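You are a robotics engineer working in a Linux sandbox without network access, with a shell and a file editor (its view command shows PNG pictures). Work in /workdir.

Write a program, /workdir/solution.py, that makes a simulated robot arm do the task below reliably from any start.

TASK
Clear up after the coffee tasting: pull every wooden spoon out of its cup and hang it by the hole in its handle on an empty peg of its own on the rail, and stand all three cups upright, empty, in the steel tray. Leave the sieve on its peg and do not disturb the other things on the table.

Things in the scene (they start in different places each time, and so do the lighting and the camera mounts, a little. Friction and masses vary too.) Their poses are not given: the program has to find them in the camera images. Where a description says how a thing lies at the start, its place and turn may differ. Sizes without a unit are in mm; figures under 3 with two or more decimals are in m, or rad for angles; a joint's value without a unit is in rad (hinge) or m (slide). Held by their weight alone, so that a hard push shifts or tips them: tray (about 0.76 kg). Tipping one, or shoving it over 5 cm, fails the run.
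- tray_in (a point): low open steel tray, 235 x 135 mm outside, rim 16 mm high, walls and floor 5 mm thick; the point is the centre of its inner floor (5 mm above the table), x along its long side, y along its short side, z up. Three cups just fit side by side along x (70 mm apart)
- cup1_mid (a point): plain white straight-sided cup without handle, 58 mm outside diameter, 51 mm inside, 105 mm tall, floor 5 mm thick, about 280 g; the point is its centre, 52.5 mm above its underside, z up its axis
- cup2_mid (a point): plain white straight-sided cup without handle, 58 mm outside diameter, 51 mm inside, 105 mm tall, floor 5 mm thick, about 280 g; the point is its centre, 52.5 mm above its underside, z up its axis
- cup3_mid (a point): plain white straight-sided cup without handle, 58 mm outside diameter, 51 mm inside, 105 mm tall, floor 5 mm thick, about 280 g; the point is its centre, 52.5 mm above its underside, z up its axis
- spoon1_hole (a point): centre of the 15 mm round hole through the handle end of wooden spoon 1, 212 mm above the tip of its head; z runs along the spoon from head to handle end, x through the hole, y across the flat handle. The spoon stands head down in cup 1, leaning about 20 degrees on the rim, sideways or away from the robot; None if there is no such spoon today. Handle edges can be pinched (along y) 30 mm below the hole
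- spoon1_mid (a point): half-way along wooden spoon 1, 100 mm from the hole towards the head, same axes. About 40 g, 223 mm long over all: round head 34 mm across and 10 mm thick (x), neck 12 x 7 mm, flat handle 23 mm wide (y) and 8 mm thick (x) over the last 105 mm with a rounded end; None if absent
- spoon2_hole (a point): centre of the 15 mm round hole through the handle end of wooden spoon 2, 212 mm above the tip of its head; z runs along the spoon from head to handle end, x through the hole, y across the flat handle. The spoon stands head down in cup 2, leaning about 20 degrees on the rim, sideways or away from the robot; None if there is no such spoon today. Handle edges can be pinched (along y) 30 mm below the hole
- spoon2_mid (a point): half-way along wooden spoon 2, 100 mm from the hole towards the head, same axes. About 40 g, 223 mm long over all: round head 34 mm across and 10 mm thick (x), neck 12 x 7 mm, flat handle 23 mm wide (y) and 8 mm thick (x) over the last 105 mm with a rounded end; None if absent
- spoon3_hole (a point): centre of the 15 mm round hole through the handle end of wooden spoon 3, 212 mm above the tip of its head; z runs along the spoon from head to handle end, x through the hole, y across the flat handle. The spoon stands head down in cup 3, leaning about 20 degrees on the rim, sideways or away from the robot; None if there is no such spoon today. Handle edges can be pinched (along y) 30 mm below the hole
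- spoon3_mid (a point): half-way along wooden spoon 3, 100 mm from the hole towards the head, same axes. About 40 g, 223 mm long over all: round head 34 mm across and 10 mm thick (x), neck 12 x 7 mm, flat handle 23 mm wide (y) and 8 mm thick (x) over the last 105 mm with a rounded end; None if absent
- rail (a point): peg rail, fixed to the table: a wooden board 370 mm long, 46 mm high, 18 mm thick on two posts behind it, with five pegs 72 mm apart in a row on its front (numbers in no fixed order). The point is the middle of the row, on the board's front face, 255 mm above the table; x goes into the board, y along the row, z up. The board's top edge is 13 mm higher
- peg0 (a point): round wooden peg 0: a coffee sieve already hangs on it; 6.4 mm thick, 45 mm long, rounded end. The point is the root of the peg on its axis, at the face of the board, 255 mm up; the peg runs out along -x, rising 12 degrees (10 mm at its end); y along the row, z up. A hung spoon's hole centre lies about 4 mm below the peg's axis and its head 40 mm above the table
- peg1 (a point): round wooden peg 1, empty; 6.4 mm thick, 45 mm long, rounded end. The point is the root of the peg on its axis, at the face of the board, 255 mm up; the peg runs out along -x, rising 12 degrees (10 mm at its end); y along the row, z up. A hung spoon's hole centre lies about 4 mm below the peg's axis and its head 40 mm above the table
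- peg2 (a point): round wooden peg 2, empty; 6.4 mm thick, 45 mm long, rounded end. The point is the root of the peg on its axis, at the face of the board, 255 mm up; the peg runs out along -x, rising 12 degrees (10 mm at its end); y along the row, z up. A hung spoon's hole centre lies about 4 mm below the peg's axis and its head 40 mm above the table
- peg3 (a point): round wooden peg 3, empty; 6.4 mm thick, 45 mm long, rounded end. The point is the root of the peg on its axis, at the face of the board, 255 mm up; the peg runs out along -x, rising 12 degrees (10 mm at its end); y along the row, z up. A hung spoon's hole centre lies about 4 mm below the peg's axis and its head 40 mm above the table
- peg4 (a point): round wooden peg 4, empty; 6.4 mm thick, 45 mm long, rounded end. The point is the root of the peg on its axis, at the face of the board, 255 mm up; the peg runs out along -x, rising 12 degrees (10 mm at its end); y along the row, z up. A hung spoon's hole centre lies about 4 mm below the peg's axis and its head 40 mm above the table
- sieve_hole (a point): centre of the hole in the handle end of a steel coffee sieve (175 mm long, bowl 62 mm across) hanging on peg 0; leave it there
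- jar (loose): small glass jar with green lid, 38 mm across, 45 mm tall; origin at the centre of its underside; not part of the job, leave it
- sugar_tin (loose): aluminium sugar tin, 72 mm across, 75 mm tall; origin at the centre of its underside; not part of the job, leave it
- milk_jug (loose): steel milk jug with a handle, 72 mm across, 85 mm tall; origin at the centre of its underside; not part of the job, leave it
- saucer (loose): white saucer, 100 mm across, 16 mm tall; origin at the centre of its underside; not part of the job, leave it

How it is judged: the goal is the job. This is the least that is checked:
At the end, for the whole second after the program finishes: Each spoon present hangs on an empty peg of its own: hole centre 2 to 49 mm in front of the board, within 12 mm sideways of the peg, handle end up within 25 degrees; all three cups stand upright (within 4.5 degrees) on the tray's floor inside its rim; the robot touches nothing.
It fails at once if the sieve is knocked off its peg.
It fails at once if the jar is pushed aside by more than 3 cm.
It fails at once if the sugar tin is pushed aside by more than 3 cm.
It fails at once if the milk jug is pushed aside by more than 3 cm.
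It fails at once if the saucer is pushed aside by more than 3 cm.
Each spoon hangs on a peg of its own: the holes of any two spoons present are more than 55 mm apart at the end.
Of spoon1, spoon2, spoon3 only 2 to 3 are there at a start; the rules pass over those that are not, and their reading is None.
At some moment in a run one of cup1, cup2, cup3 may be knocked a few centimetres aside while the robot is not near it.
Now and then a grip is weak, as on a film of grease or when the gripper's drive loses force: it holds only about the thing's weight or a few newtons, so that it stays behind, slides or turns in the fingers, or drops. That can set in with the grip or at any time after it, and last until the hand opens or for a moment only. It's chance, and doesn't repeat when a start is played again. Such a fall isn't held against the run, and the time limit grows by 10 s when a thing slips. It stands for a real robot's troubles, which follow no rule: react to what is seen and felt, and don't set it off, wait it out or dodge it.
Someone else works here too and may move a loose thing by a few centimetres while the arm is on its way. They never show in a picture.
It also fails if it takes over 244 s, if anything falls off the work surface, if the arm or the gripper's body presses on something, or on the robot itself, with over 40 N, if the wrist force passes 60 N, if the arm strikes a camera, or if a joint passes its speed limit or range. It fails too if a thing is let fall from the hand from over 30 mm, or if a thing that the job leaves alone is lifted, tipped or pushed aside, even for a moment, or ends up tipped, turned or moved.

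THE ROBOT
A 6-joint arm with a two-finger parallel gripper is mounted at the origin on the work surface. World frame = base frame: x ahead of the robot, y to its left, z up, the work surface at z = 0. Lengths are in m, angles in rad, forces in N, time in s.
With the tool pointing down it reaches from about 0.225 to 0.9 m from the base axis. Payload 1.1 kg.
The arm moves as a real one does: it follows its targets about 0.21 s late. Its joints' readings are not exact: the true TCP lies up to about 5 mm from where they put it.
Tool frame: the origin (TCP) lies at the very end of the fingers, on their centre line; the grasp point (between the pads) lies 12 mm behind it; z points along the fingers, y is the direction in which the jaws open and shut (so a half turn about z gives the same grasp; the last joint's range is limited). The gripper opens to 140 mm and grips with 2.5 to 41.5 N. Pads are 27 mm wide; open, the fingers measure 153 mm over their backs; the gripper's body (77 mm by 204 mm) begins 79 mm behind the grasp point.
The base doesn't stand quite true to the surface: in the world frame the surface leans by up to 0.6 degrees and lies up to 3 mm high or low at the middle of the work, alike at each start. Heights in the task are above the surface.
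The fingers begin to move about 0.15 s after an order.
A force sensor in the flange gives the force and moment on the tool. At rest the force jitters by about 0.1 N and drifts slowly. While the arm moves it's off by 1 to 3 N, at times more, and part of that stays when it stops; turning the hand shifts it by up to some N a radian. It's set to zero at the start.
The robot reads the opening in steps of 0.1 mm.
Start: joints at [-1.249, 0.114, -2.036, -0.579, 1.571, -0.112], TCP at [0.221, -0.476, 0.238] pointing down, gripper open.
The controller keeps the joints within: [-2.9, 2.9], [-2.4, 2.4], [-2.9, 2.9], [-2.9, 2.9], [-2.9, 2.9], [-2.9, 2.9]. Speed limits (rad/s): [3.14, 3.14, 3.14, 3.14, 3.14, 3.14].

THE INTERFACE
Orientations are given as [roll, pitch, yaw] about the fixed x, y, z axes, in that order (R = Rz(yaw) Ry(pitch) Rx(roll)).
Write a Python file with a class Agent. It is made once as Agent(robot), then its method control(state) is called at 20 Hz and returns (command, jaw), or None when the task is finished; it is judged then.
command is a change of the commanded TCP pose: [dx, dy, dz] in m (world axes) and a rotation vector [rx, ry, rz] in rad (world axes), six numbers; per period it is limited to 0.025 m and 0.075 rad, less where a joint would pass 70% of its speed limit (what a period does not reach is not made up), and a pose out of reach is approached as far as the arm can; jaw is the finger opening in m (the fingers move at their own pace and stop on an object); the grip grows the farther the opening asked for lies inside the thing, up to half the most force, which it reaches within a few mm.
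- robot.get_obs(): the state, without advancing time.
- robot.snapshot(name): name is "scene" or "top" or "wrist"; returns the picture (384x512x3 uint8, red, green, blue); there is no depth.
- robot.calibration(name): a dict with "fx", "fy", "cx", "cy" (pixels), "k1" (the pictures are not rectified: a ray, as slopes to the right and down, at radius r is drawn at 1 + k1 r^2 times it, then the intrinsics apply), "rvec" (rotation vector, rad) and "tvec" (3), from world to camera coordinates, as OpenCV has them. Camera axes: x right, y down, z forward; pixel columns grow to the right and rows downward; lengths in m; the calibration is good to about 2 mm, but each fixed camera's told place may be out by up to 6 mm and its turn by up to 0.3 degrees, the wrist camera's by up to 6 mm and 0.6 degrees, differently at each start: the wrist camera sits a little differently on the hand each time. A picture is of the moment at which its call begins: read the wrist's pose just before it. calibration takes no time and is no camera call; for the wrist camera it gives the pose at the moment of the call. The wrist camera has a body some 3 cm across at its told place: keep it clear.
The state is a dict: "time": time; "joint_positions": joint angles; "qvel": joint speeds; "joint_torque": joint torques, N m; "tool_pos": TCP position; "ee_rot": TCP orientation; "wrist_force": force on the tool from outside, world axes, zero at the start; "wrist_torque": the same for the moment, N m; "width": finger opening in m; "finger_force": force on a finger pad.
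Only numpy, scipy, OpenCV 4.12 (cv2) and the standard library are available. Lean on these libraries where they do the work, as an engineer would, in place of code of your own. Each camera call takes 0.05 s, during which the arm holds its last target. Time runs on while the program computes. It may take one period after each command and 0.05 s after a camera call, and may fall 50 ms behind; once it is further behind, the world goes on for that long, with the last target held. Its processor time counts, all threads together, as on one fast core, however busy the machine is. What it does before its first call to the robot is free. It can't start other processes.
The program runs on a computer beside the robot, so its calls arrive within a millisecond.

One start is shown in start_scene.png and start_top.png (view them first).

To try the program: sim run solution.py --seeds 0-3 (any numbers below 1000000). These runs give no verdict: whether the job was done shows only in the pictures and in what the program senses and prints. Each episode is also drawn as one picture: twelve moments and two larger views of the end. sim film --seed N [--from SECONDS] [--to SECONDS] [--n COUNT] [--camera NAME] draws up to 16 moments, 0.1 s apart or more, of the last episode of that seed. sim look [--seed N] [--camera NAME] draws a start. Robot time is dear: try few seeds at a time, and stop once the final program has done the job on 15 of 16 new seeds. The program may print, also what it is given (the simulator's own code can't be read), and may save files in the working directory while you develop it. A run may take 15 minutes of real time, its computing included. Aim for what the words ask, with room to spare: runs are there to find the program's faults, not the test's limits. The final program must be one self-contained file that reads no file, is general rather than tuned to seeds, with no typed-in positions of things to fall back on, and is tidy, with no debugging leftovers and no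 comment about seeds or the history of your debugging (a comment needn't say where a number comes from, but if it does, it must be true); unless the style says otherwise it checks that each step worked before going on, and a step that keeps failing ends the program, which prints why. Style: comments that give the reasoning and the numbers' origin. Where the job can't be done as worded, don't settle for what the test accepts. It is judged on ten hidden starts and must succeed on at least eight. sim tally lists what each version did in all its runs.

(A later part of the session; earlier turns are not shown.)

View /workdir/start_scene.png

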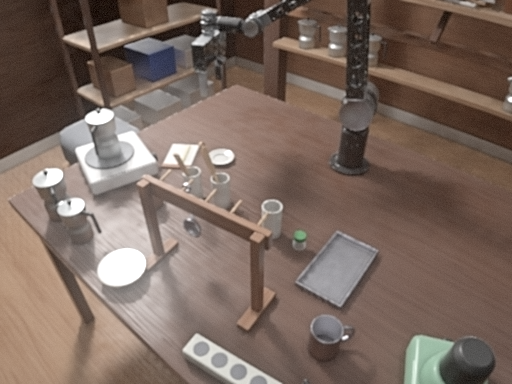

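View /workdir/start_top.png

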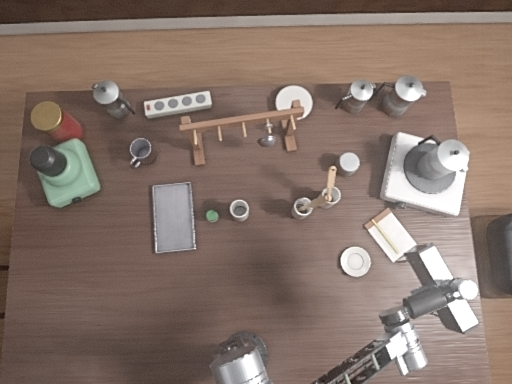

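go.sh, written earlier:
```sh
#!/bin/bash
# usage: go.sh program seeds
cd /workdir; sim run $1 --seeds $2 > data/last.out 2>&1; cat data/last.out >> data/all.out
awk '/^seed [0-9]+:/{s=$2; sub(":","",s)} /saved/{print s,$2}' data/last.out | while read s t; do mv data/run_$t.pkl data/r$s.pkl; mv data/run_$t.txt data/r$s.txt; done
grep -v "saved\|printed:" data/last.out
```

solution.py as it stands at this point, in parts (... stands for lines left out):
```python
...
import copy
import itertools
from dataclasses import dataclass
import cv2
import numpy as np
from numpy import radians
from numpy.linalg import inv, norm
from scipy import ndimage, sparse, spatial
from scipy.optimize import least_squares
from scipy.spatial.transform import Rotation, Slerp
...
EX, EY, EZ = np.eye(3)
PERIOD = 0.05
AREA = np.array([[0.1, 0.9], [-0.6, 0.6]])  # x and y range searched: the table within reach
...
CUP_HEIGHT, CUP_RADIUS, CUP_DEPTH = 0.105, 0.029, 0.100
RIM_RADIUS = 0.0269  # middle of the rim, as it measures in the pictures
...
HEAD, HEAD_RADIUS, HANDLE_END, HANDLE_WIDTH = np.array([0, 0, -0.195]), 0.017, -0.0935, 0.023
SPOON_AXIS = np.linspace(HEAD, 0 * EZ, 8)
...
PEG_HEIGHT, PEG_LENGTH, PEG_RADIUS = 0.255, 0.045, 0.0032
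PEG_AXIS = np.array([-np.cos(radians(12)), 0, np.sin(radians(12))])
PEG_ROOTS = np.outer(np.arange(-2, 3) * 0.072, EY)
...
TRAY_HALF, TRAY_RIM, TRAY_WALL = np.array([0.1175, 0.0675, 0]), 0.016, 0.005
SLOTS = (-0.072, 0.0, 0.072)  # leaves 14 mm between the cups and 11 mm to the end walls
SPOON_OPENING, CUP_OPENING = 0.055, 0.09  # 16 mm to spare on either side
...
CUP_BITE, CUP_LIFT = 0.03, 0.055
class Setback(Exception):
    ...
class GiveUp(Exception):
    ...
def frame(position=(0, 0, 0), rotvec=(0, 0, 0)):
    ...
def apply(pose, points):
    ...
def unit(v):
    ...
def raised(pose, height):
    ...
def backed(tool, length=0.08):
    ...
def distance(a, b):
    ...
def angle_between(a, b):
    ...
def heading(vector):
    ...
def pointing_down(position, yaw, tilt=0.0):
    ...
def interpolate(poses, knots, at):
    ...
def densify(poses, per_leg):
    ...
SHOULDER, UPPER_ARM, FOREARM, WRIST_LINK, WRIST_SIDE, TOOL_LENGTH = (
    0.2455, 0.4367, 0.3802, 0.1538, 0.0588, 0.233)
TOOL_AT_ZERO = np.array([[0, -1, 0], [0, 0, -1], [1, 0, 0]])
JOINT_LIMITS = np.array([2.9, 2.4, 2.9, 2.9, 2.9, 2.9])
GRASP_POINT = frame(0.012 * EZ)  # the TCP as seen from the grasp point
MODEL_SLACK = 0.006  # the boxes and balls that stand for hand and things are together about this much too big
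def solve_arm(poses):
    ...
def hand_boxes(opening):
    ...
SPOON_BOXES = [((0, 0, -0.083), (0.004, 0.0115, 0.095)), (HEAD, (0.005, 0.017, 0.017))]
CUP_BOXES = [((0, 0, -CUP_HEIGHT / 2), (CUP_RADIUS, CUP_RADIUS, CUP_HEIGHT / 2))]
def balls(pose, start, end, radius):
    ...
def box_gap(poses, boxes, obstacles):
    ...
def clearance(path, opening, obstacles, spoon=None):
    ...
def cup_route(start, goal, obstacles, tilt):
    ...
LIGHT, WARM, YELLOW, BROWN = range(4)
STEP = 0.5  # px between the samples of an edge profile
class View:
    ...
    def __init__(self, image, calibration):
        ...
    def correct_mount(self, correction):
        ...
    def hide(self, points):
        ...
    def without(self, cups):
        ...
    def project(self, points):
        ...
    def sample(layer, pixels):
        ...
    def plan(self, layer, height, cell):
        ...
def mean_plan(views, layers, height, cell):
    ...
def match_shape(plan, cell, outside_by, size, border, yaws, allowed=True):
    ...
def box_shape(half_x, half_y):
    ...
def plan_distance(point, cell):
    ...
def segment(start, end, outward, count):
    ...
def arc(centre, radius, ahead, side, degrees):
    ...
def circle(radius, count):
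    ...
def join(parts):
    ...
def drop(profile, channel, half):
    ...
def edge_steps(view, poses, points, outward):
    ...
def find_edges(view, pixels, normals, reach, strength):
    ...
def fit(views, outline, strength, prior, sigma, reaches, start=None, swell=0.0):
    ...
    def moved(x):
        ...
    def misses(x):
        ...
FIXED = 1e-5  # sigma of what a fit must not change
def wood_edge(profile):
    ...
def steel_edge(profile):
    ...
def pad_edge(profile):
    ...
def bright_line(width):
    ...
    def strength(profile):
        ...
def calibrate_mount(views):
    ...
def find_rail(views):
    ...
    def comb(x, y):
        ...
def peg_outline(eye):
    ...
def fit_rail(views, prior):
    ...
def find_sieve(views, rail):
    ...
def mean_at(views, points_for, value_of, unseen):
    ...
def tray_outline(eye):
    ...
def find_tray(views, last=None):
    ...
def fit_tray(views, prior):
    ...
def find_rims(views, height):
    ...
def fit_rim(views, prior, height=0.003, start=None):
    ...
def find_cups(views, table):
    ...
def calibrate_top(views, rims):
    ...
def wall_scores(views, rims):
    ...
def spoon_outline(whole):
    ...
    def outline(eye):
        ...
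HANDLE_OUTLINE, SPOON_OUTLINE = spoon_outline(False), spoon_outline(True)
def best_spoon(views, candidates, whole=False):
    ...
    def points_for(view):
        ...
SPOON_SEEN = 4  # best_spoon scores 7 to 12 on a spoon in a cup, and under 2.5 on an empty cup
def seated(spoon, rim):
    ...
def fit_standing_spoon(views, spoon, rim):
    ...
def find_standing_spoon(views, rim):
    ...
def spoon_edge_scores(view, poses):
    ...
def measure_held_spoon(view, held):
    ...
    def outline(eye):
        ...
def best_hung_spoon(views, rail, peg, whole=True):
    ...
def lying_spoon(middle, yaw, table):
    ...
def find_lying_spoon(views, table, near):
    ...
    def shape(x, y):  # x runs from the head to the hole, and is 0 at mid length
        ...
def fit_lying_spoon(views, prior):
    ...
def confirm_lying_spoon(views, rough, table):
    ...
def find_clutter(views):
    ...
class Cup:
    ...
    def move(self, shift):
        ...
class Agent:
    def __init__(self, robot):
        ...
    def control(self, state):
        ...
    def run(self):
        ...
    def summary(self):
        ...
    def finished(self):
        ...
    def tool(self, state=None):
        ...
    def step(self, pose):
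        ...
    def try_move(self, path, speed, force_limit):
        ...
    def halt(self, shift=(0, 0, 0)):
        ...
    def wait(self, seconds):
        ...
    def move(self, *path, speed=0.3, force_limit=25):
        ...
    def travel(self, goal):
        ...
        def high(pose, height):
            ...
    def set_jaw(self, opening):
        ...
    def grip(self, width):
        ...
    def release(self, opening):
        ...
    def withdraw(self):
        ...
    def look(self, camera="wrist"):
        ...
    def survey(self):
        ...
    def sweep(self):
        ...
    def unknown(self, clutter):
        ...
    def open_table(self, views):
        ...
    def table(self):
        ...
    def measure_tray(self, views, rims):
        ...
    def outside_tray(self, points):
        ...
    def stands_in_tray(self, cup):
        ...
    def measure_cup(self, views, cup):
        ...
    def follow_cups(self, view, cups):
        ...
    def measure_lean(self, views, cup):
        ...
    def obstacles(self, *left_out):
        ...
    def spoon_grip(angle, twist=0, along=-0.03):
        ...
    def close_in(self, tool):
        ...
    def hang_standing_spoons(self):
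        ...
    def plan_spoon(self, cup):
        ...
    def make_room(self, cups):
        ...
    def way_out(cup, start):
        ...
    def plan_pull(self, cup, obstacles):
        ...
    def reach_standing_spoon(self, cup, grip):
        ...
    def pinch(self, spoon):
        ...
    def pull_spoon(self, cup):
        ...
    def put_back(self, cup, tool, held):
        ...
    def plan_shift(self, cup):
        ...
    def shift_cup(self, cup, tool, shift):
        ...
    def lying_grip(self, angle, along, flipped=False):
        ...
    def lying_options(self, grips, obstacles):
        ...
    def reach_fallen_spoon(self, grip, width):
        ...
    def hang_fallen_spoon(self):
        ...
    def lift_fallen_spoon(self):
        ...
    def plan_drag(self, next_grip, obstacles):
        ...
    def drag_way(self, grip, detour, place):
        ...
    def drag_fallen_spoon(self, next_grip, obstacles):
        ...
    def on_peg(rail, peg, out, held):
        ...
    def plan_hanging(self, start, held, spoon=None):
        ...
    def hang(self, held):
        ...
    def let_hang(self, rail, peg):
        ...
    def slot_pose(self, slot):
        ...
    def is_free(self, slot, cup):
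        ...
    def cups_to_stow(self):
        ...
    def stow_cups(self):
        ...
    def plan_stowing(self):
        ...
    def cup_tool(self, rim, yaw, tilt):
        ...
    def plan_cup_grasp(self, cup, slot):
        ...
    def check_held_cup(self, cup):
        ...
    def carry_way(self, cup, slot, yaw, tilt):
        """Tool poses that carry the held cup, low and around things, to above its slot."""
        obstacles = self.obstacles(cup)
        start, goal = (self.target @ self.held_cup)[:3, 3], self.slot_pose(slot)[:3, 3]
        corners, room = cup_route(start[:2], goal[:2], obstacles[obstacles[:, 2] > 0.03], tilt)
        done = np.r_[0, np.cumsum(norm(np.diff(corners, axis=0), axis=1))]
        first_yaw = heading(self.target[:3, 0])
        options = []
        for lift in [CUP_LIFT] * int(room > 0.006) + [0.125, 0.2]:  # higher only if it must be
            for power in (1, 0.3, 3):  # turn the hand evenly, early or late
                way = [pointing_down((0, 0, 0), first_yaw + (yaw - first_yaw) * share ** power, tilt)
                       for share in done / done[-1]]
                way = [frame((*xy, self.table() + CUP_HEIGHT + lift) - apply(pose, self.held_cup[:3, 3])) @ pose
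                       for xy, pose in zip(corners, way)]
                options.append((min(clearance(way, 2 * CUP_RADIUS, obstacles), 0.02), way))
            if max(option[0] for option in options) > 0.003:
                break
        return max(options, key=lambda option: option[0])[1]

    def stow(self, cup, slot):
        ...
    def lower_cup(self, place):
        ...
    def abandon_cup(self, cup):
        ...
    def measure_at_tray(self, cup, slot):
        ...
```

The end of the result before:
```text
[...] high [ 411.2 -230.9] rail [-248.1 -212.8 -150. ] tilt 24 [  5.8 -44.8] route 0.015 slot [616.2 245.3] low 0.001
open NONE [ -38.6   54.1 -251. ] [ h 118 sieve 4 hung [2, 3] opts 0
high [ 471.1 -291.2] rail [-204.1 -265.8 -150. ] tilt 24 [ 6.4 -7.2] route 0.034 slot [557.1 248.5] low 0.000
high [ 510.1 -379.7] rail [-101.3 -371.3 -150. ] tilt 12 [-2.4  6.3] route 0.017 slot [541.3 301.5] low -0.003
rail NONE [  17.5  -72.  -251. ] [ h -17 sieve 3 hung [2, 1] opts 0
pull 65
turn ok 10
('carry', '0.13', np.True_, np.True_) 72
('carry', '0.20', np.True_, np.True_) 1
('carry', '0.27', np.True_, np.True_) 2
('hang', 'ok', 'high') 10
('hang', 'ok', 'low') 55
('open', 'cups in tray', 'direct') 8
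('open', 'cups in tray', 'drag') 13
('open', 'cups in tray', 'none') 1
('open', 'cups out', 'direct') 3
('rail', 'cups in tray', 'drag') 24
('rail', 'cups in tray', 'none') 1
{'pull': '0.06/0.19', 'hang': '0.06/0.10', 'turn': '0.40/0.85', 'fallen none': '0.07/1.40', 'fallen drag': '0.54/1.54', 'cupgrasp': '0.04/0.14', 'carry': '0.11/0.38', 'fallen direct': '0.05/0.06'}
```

```bash
cd /workdir && sed -i 's/if max(option\[0\] for option in options) > 0.003:/if max(option[0] for option in options) > 0:/' solution.py && dev/go.sh dev/rec.py 21,23 && dev/go.sh dev/drop.py 9,21,23
```

```text
seed 21: ran (136.74 s, 8.69 s of it while the program computed)
  peaks (forces smoothed over 0.04 s; joint_speed as a share of its limit): {'wrist_N': 10.22, 'joint_speed': 0.54}; upsets: ['cup1 knocked at 36.3 s']
    5.4 #6 survey: sieve 0 hung [] cups [([406, -318, 103], None), ([496, -176, 103], 33), ([534, -32, 103], 56)] clutter 904 in tray [] fallen None
    46.4 #26 FOLLOW [396.5 311.1] -> [440. 290.] wrist
    50 s: another cup has got into the place in the tray
    56.5 #33 survey: sieve 0 hung [1] cups [([534, -32, 103], 55), ([404, 425, 103], None), ([438, 291, 106], None)] clutter 957 in tray [[-29.0, -22.0, 110.0]] fallen None
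    70.0 #40 SHIFT
    74.4 #41 FORCE DROP 0.2 s after grip, z 54
    74 s: the grip has gone weak
    81.6 #48 survey: sieve 0 hung [1] cups [([535, -33, 103], 49), ([538, 313, 106], None), ([438, 291, 106], None)] clutter 968 in tray [[72.0, -3.0, 111.0], [-28.0, -22.0, 111.0]] fallen None
    81.6 #49 SHIFT
    134.7 #80 survey: sieve 0 hung [1, 3] cups [([466, 313, 106], None), ([538, 313, 106], None), ([395, 309, 105], None)] clutter 961 in tray [[-0.0, -1.0, 112.0], [72.0, -3.0, 112.0], [-71.0, -3.0, 111.0]] fallen None
    Done after 135 s: 2 of 2 spoons hang, 3 cups stand, 3 of them in the tray.
seed 23: ran (111.73 s, 5.83 s of it while the program computed)
  peaks (forces smoothed over 0.04 s; joint_speed as a share of its limit): {'wrist_N': 9.16, 'joint_speed': 0.53}; upsets: ['cup3 knocked at 29.5 s', 'tray was moved 27 mm at 29.8 s']
    5.4 #6 survey: sieve 3 hung [] cups [([519, 46, 103], -4), ([490, -285, 103], 2), ([494, -176, 102], -23)] clutter 960 in tray [] fallen None
    37.6 #23 FOLLOW [ 494.3 -176.2] -> [ 466. -214.] top
    67.6 #39 SHIFT
    109.8 #64 survey: sieve 3 hung [0, 1, 2] cups [([627, 300, 105], None), ([483, 316, 108], None), ([555, 308, 106], None)] clutter 982 in tray [[73.0, -1.0, 106.0], [-72.0, -1.0, 108.0], [1.0, -0.0, 107.0]] fallen None
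    Done after 110 s: 3 of 3 spoons hang, 3 cups stand, 3 of them in the tray.
seed 21 drawn, picture: /workdir/pics/film_55_21.png
seed 23 drawn, picture: /workdir/pics/film_55_23.png
2 run
seed 9: ran (149.11 s, 18.01 s of it while the program computed)
  peaks (forces smoothed over 0.04 s; joint_speed as a share of its limit): {'wrist_N': 8.72, 'joint_speed': 0.53}; upsets: ['cup3 knocked at 35.2 s', 'tray was moved 22 mm at 60.9 s']
    5.5 #6 survey: sieve 3 hung [] cups [([443, -375, 102], 46), ([467, -149, 101], 90), ([446, -33, 102], 24)] clutter 962 in tray [] fallen None
    15.7 #13 LET GO at [634.9 -56.1 228.6] [178.5 -42.2  -4.7]
    15.9 #13 FORCE DROP 4.5 s after grip, z 228
    16 s: the thing slipped out of the fingers
    23.4 #21 survey: sieve 3 hung [] cups [([443, -375, 102], 46), ([467, -149, 102], 91), ([447, -33, 102], None)] clutter 967 in tray [] fallen ('[837.9 -91.5   3. ] [165.7  89.7 156. ]', -9)
    39.6 #32 FOLLOW [ 443.4 -375.5] -> [ 404. -344.] top
    47.7 #37 FORCE DROP 3.2 s after grip, z 270
    104.7 #67 survey: sieve 3 hung [0, 2] cups [([350, 294, 106], None), ([492, 311, 107], None), ([421, 302, 106], None)] clutter 973 in tray [[-70.0, 0.0, 106.0], [73.0, -2.0, 107.0], [1.0, -1.0, 106.0]] fallen ('[838.1 -91.7   2.9] [149.6  89.7 139.8]', -9)
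    104.7 #68 DRAG
    105 s: the fallen spoon is out of the hand's reach
    113.1 #75 survey: sieve 3 hung [0, 2] cups [([350, 294, 106], None), ([492, 310, 107], None), ([421, 302, 106], None)] clutter 992 in tray [[-70.0, 0.0, 106.0], [73.0, -1.0, 106.0], [1.0, -1.0, 106.0]] fallen ('[838.3 -91.7   3. ] [164.8  89.7 155. ]', -9)
    113.1 #76 DRAG
    113 s: the fallen spoon is out of the hand's reach
    121.5 #83 survey: sieve 3 hung [0, 2] cups [([350, 294, 106], None), ([492, 311, 107], None), ([421, 302, 106], None)] clutter 1008 in tray [[-70.0, 0.0, 106.0], [73.0, -1.0, 106.0], [1.0, -1.0, 106.0]] fallen ('[838.2 -91.7   3. ] [165.7  89.8 155.8]', -9)
    121.5 #84 DRAG
    122 s: the fallen spoon is out of the hand's reach
    129.6 #91 survey: sieve 3 hung [0, 2] cups [([350, 294, 106], None), ([492, 310, 107], None), ([421, 302, 106], None)] clutter 988 in tray [[-70.0, 0.0, 106.0], [73.0, -2.0, 107.0], [1.0, -1.0, 107.0]] fallen ('[838.3 -91.7   3.1] [152.4  89.7 142.6]', -9)
    129.6 #92 DRAG
    130 s: the fallen spoon is out of the hand's reach
    137.8 #99 survey: sieve 3 hung [0, 2] cups [([350, 294, 106], None), ([492, 311, 107], None), ([421, 302, 106], None)] clutter 1005 in tray [[-70.0, 0.0, 106.0], [73.0, -1.0, 107.0], [1.0, -1.0, 106.0]] fallen ('[838.2 -91.7   3. ] [141.   89.7 131.2]', -9)
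    137.8 #100 DRAG
    138 s: the fallen spoon is out of the hand's reach
    145.8 #107 survey: sieve 3 hung [0, 2] cups [([350, 294, 106], None), ([492, 310, 107], None), ([421, 302, 106], None)] clutter 986 in tray [[-70.0, 0.0, 106.0], [73.0, -2.0, 107.0], [1.0, -1.0, 106.0]] fallen ('[838.4 -91.7   3.1] [155.3  89.7 145.5]', -9)
    Stopped after 146 s: five tries in a row have brought no progress; 2 of 3 spoons hang, 3 cups stand, 3 of them in the tray.
seed 21: stopped at 142.71 s: the arm or the gripper's body pressed on something with over 40 N (gripper body/arm wrist3 on dowel0_c0) (142.71 s, 11.36 s of it while the program computed)
  peaks (forces smoothed over 0.04 s; joint_speed as a share of its limit): {'wrist_N': 47.39, 'joint_speed': 0.54}; upsets: ['cup1 knocked at 40.7 s']
    5.4 #6 survey: sieve 0 hung [] cups [([406, -318, 103], None), ([496, -176, 103], 33), ([534, -32, 103], 56)] clutter 904 in tray [] fallen None
    15.7 #13 LET GO at [ 559.3 -115.1  232.8] [177.5 -49.  -18.4]
    15.8 #13 FORCE DROP 4.2 s after grip, z 231
    16 s: the thing slipped out of the fingers
    23.1 #20 survey: sieve 0 hung [] cups [([406, -318, 103], None), ([496, -176, 102], None), ([534, -32, 103], 55)] clutter 994 in tray [] fallen ('[ 749.5 -214.2    1.5] [150.3  89.5 120.5]', -29)
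    50.9 #30 FOLLOW [396.2 310. ] -> [440. 290.] wrist
    54 s: another cup has got into the place in the tray
    60.9 #37 survey: sieve 0 hung [] cups [([534, -32, 103], 55), ([404, 425, 103], None), ([438, 292, 106], None)] clutter 957 in tray [[-29.0, -21.0, 111.0]] fallen ('[ 749.7 -214.2    1.6] [174.4  89.6 144.6]', -29)
    75.4 #44 SHIFT
    126.8 #75 survey: sieve 0 hung [3] cups [([466, 313, 106], None), ([538, 313, 106], None), ([396, 309, 105], None)] clutter 963 in tray [[-0.0, -1.0, 111.0], [72.0, -3.0, 111.0], [-70.0, -3.0, 110.0]] fallen ('[ 749.8 -214.4    1.5] [131.   89.4 101.1]', -29)
    126.8 #76 DRAG
seed 23: ran (156.82 s, 17.48 s of it while the program computed)
  peaks (forces smoothed over 0.04 s; joint_speed as a share of its limit): {'wrist_N': 8.22, 'joint_speed': 0.53}; upsets: ['cup3 knocked at 32.2 s', 'tray was moved 27 mm at 33.3 s']
    5.4 #6 survey: sieve 3 hung [] cups [([519, 46, 103], -4), ([490, -285, 103], 2), ([494, -176, 102], -23)] clutter 960 in tray [] fallen None
    15.8 #12 LET GO at [554.  -94.1 241.8] [179.8 -49.5  -4.7]
    16.0 #12 FORCE DROP 4.5 s after grip, z 236
    16 s: the thing slipped out of the fingers
    23.3 #19 survey: sieve 3 hung [] cups [([489, -285, 103], None), ([519, 46, 103], -4), ([494, -176, 102], -23)] clutter 965 in tray [] fallen ('[ 738.3 -163.3   -0.3] [-170.2   87.2  158.7]', -31)
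    41.1 #26 FOLLOW [ 494.3 -176.2] -> [ 466. -214.] top
    50.8 #33 FORCE DROP 4.7 s after grip, z 229
    71.3 #42 SHIFT
    113.5 #67 survey: sieve 3 hung [0, 2] cups [([627, 300, 106], None), ([482, 316, 107], None), ([554, 307, 106], None)] clutter 983 in tray [[73.0, -1.0, 106.0], [-72.0, -1.0, 108.0], [0.0, -1.0, 107.0]] fallen ('[ 738.7 -162.9   -0.5] [-172.6   87.   156.4]', -31)
    113.5 #68 DRAG
    113 s: the fallen spoon is out of the hand's reach
    121.5 #75 survey: sieve 3 hung [0, 2] cups [([627, 300, 106], None), ([482, 316, 107], None), ([554, 307, 106], None)] clutter 984 in tray [[73.0, -1.0, 106.0], [-72.0, -0.0, 108.0], [1.0, -1.0, 107.0]] fallen ('[ 738.6 -162.7   -0.5] [-176.3   87.   152.8]', -30)
    121.5 #76 DRAG
    122 s: the fallen spoon is out of the hand's reach
    129.6 #83 survey: sieve 3 hung [0, 2] cups [([626, 300, 106], None), ([482, 315, 107], None), ([554, 307, 106], None)] clutter 993 in tray [[74.0, -0.0, 106.0], [-71.0, -0.0, 108.0], [1.0, -0.0, 106.0]] fallen ('[ 738.7 -163.    -0.2] [-172.8   87.1  156.1]', -31)
    129.6 #84 DRAG
    130 s: the fallen spoon is out of the hand's reach
    137.6 #91 survey: sieve 3 hung [0, 2] cups [([627, 300, 106], None), ([482, 316, 107], None), ([554, 307, 106], None)] clutter 986 in tray [[74.0, -0.0, 106.0], [-72.0, -0.0, 107.0], [1.0, -0.0, 106.0]] fallen ('[ 738.1 -163.    -0.5] [176.9  87.1 145.7]', -31)
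    137.6 #92 DRAG
    138 s: the fallen spoon is out of the hand's reach
    145.6 #99 survey: sieve 3 hung [0, 2] cups [([626, 300, 106], None), ([482, 315, 107], None), ([554, 307, 106], None)] clutter 1001 in tray [[74.0, -0.0, 105.0], [-72.0, -0.0, 107.0], [1.0, -0.0, 106.0]] fallen ('[ 738.8 -163.6    1.6] [175.1  89.1 143.9]', -31)
    145.6 #100 DRAG
    146 s: the fallen spoon is out of the hand's reach
    153.7 #107 survey: sieve 3 hung [0, 2] cups [([627, 300, 106], None), ([482, 316, 107], None), ([554, 307, 106], None)] clutter 983 in tray [[74.0, -0.0, 106.0], [-72.0, -0.0, 107.0], [1.0, -0.0, 106.0]] fallen ('[ 738.6 -162.9   -0.3] [-174.3   87.1  154.7]', -31)
    Stopped after 154 s: five tries in a row have brought no progress; 2 of 3 spoons hang, 3 cups stand, 3 of them in the tray.
seed 9 drawn, picture: /workdir/pics/film_58_9.png
seed 21 drawn, picture: /workdir/pics/film_58_21.png
seed 23 drawn, picture: /workdir/pics/film_58_23.png
3 run
```

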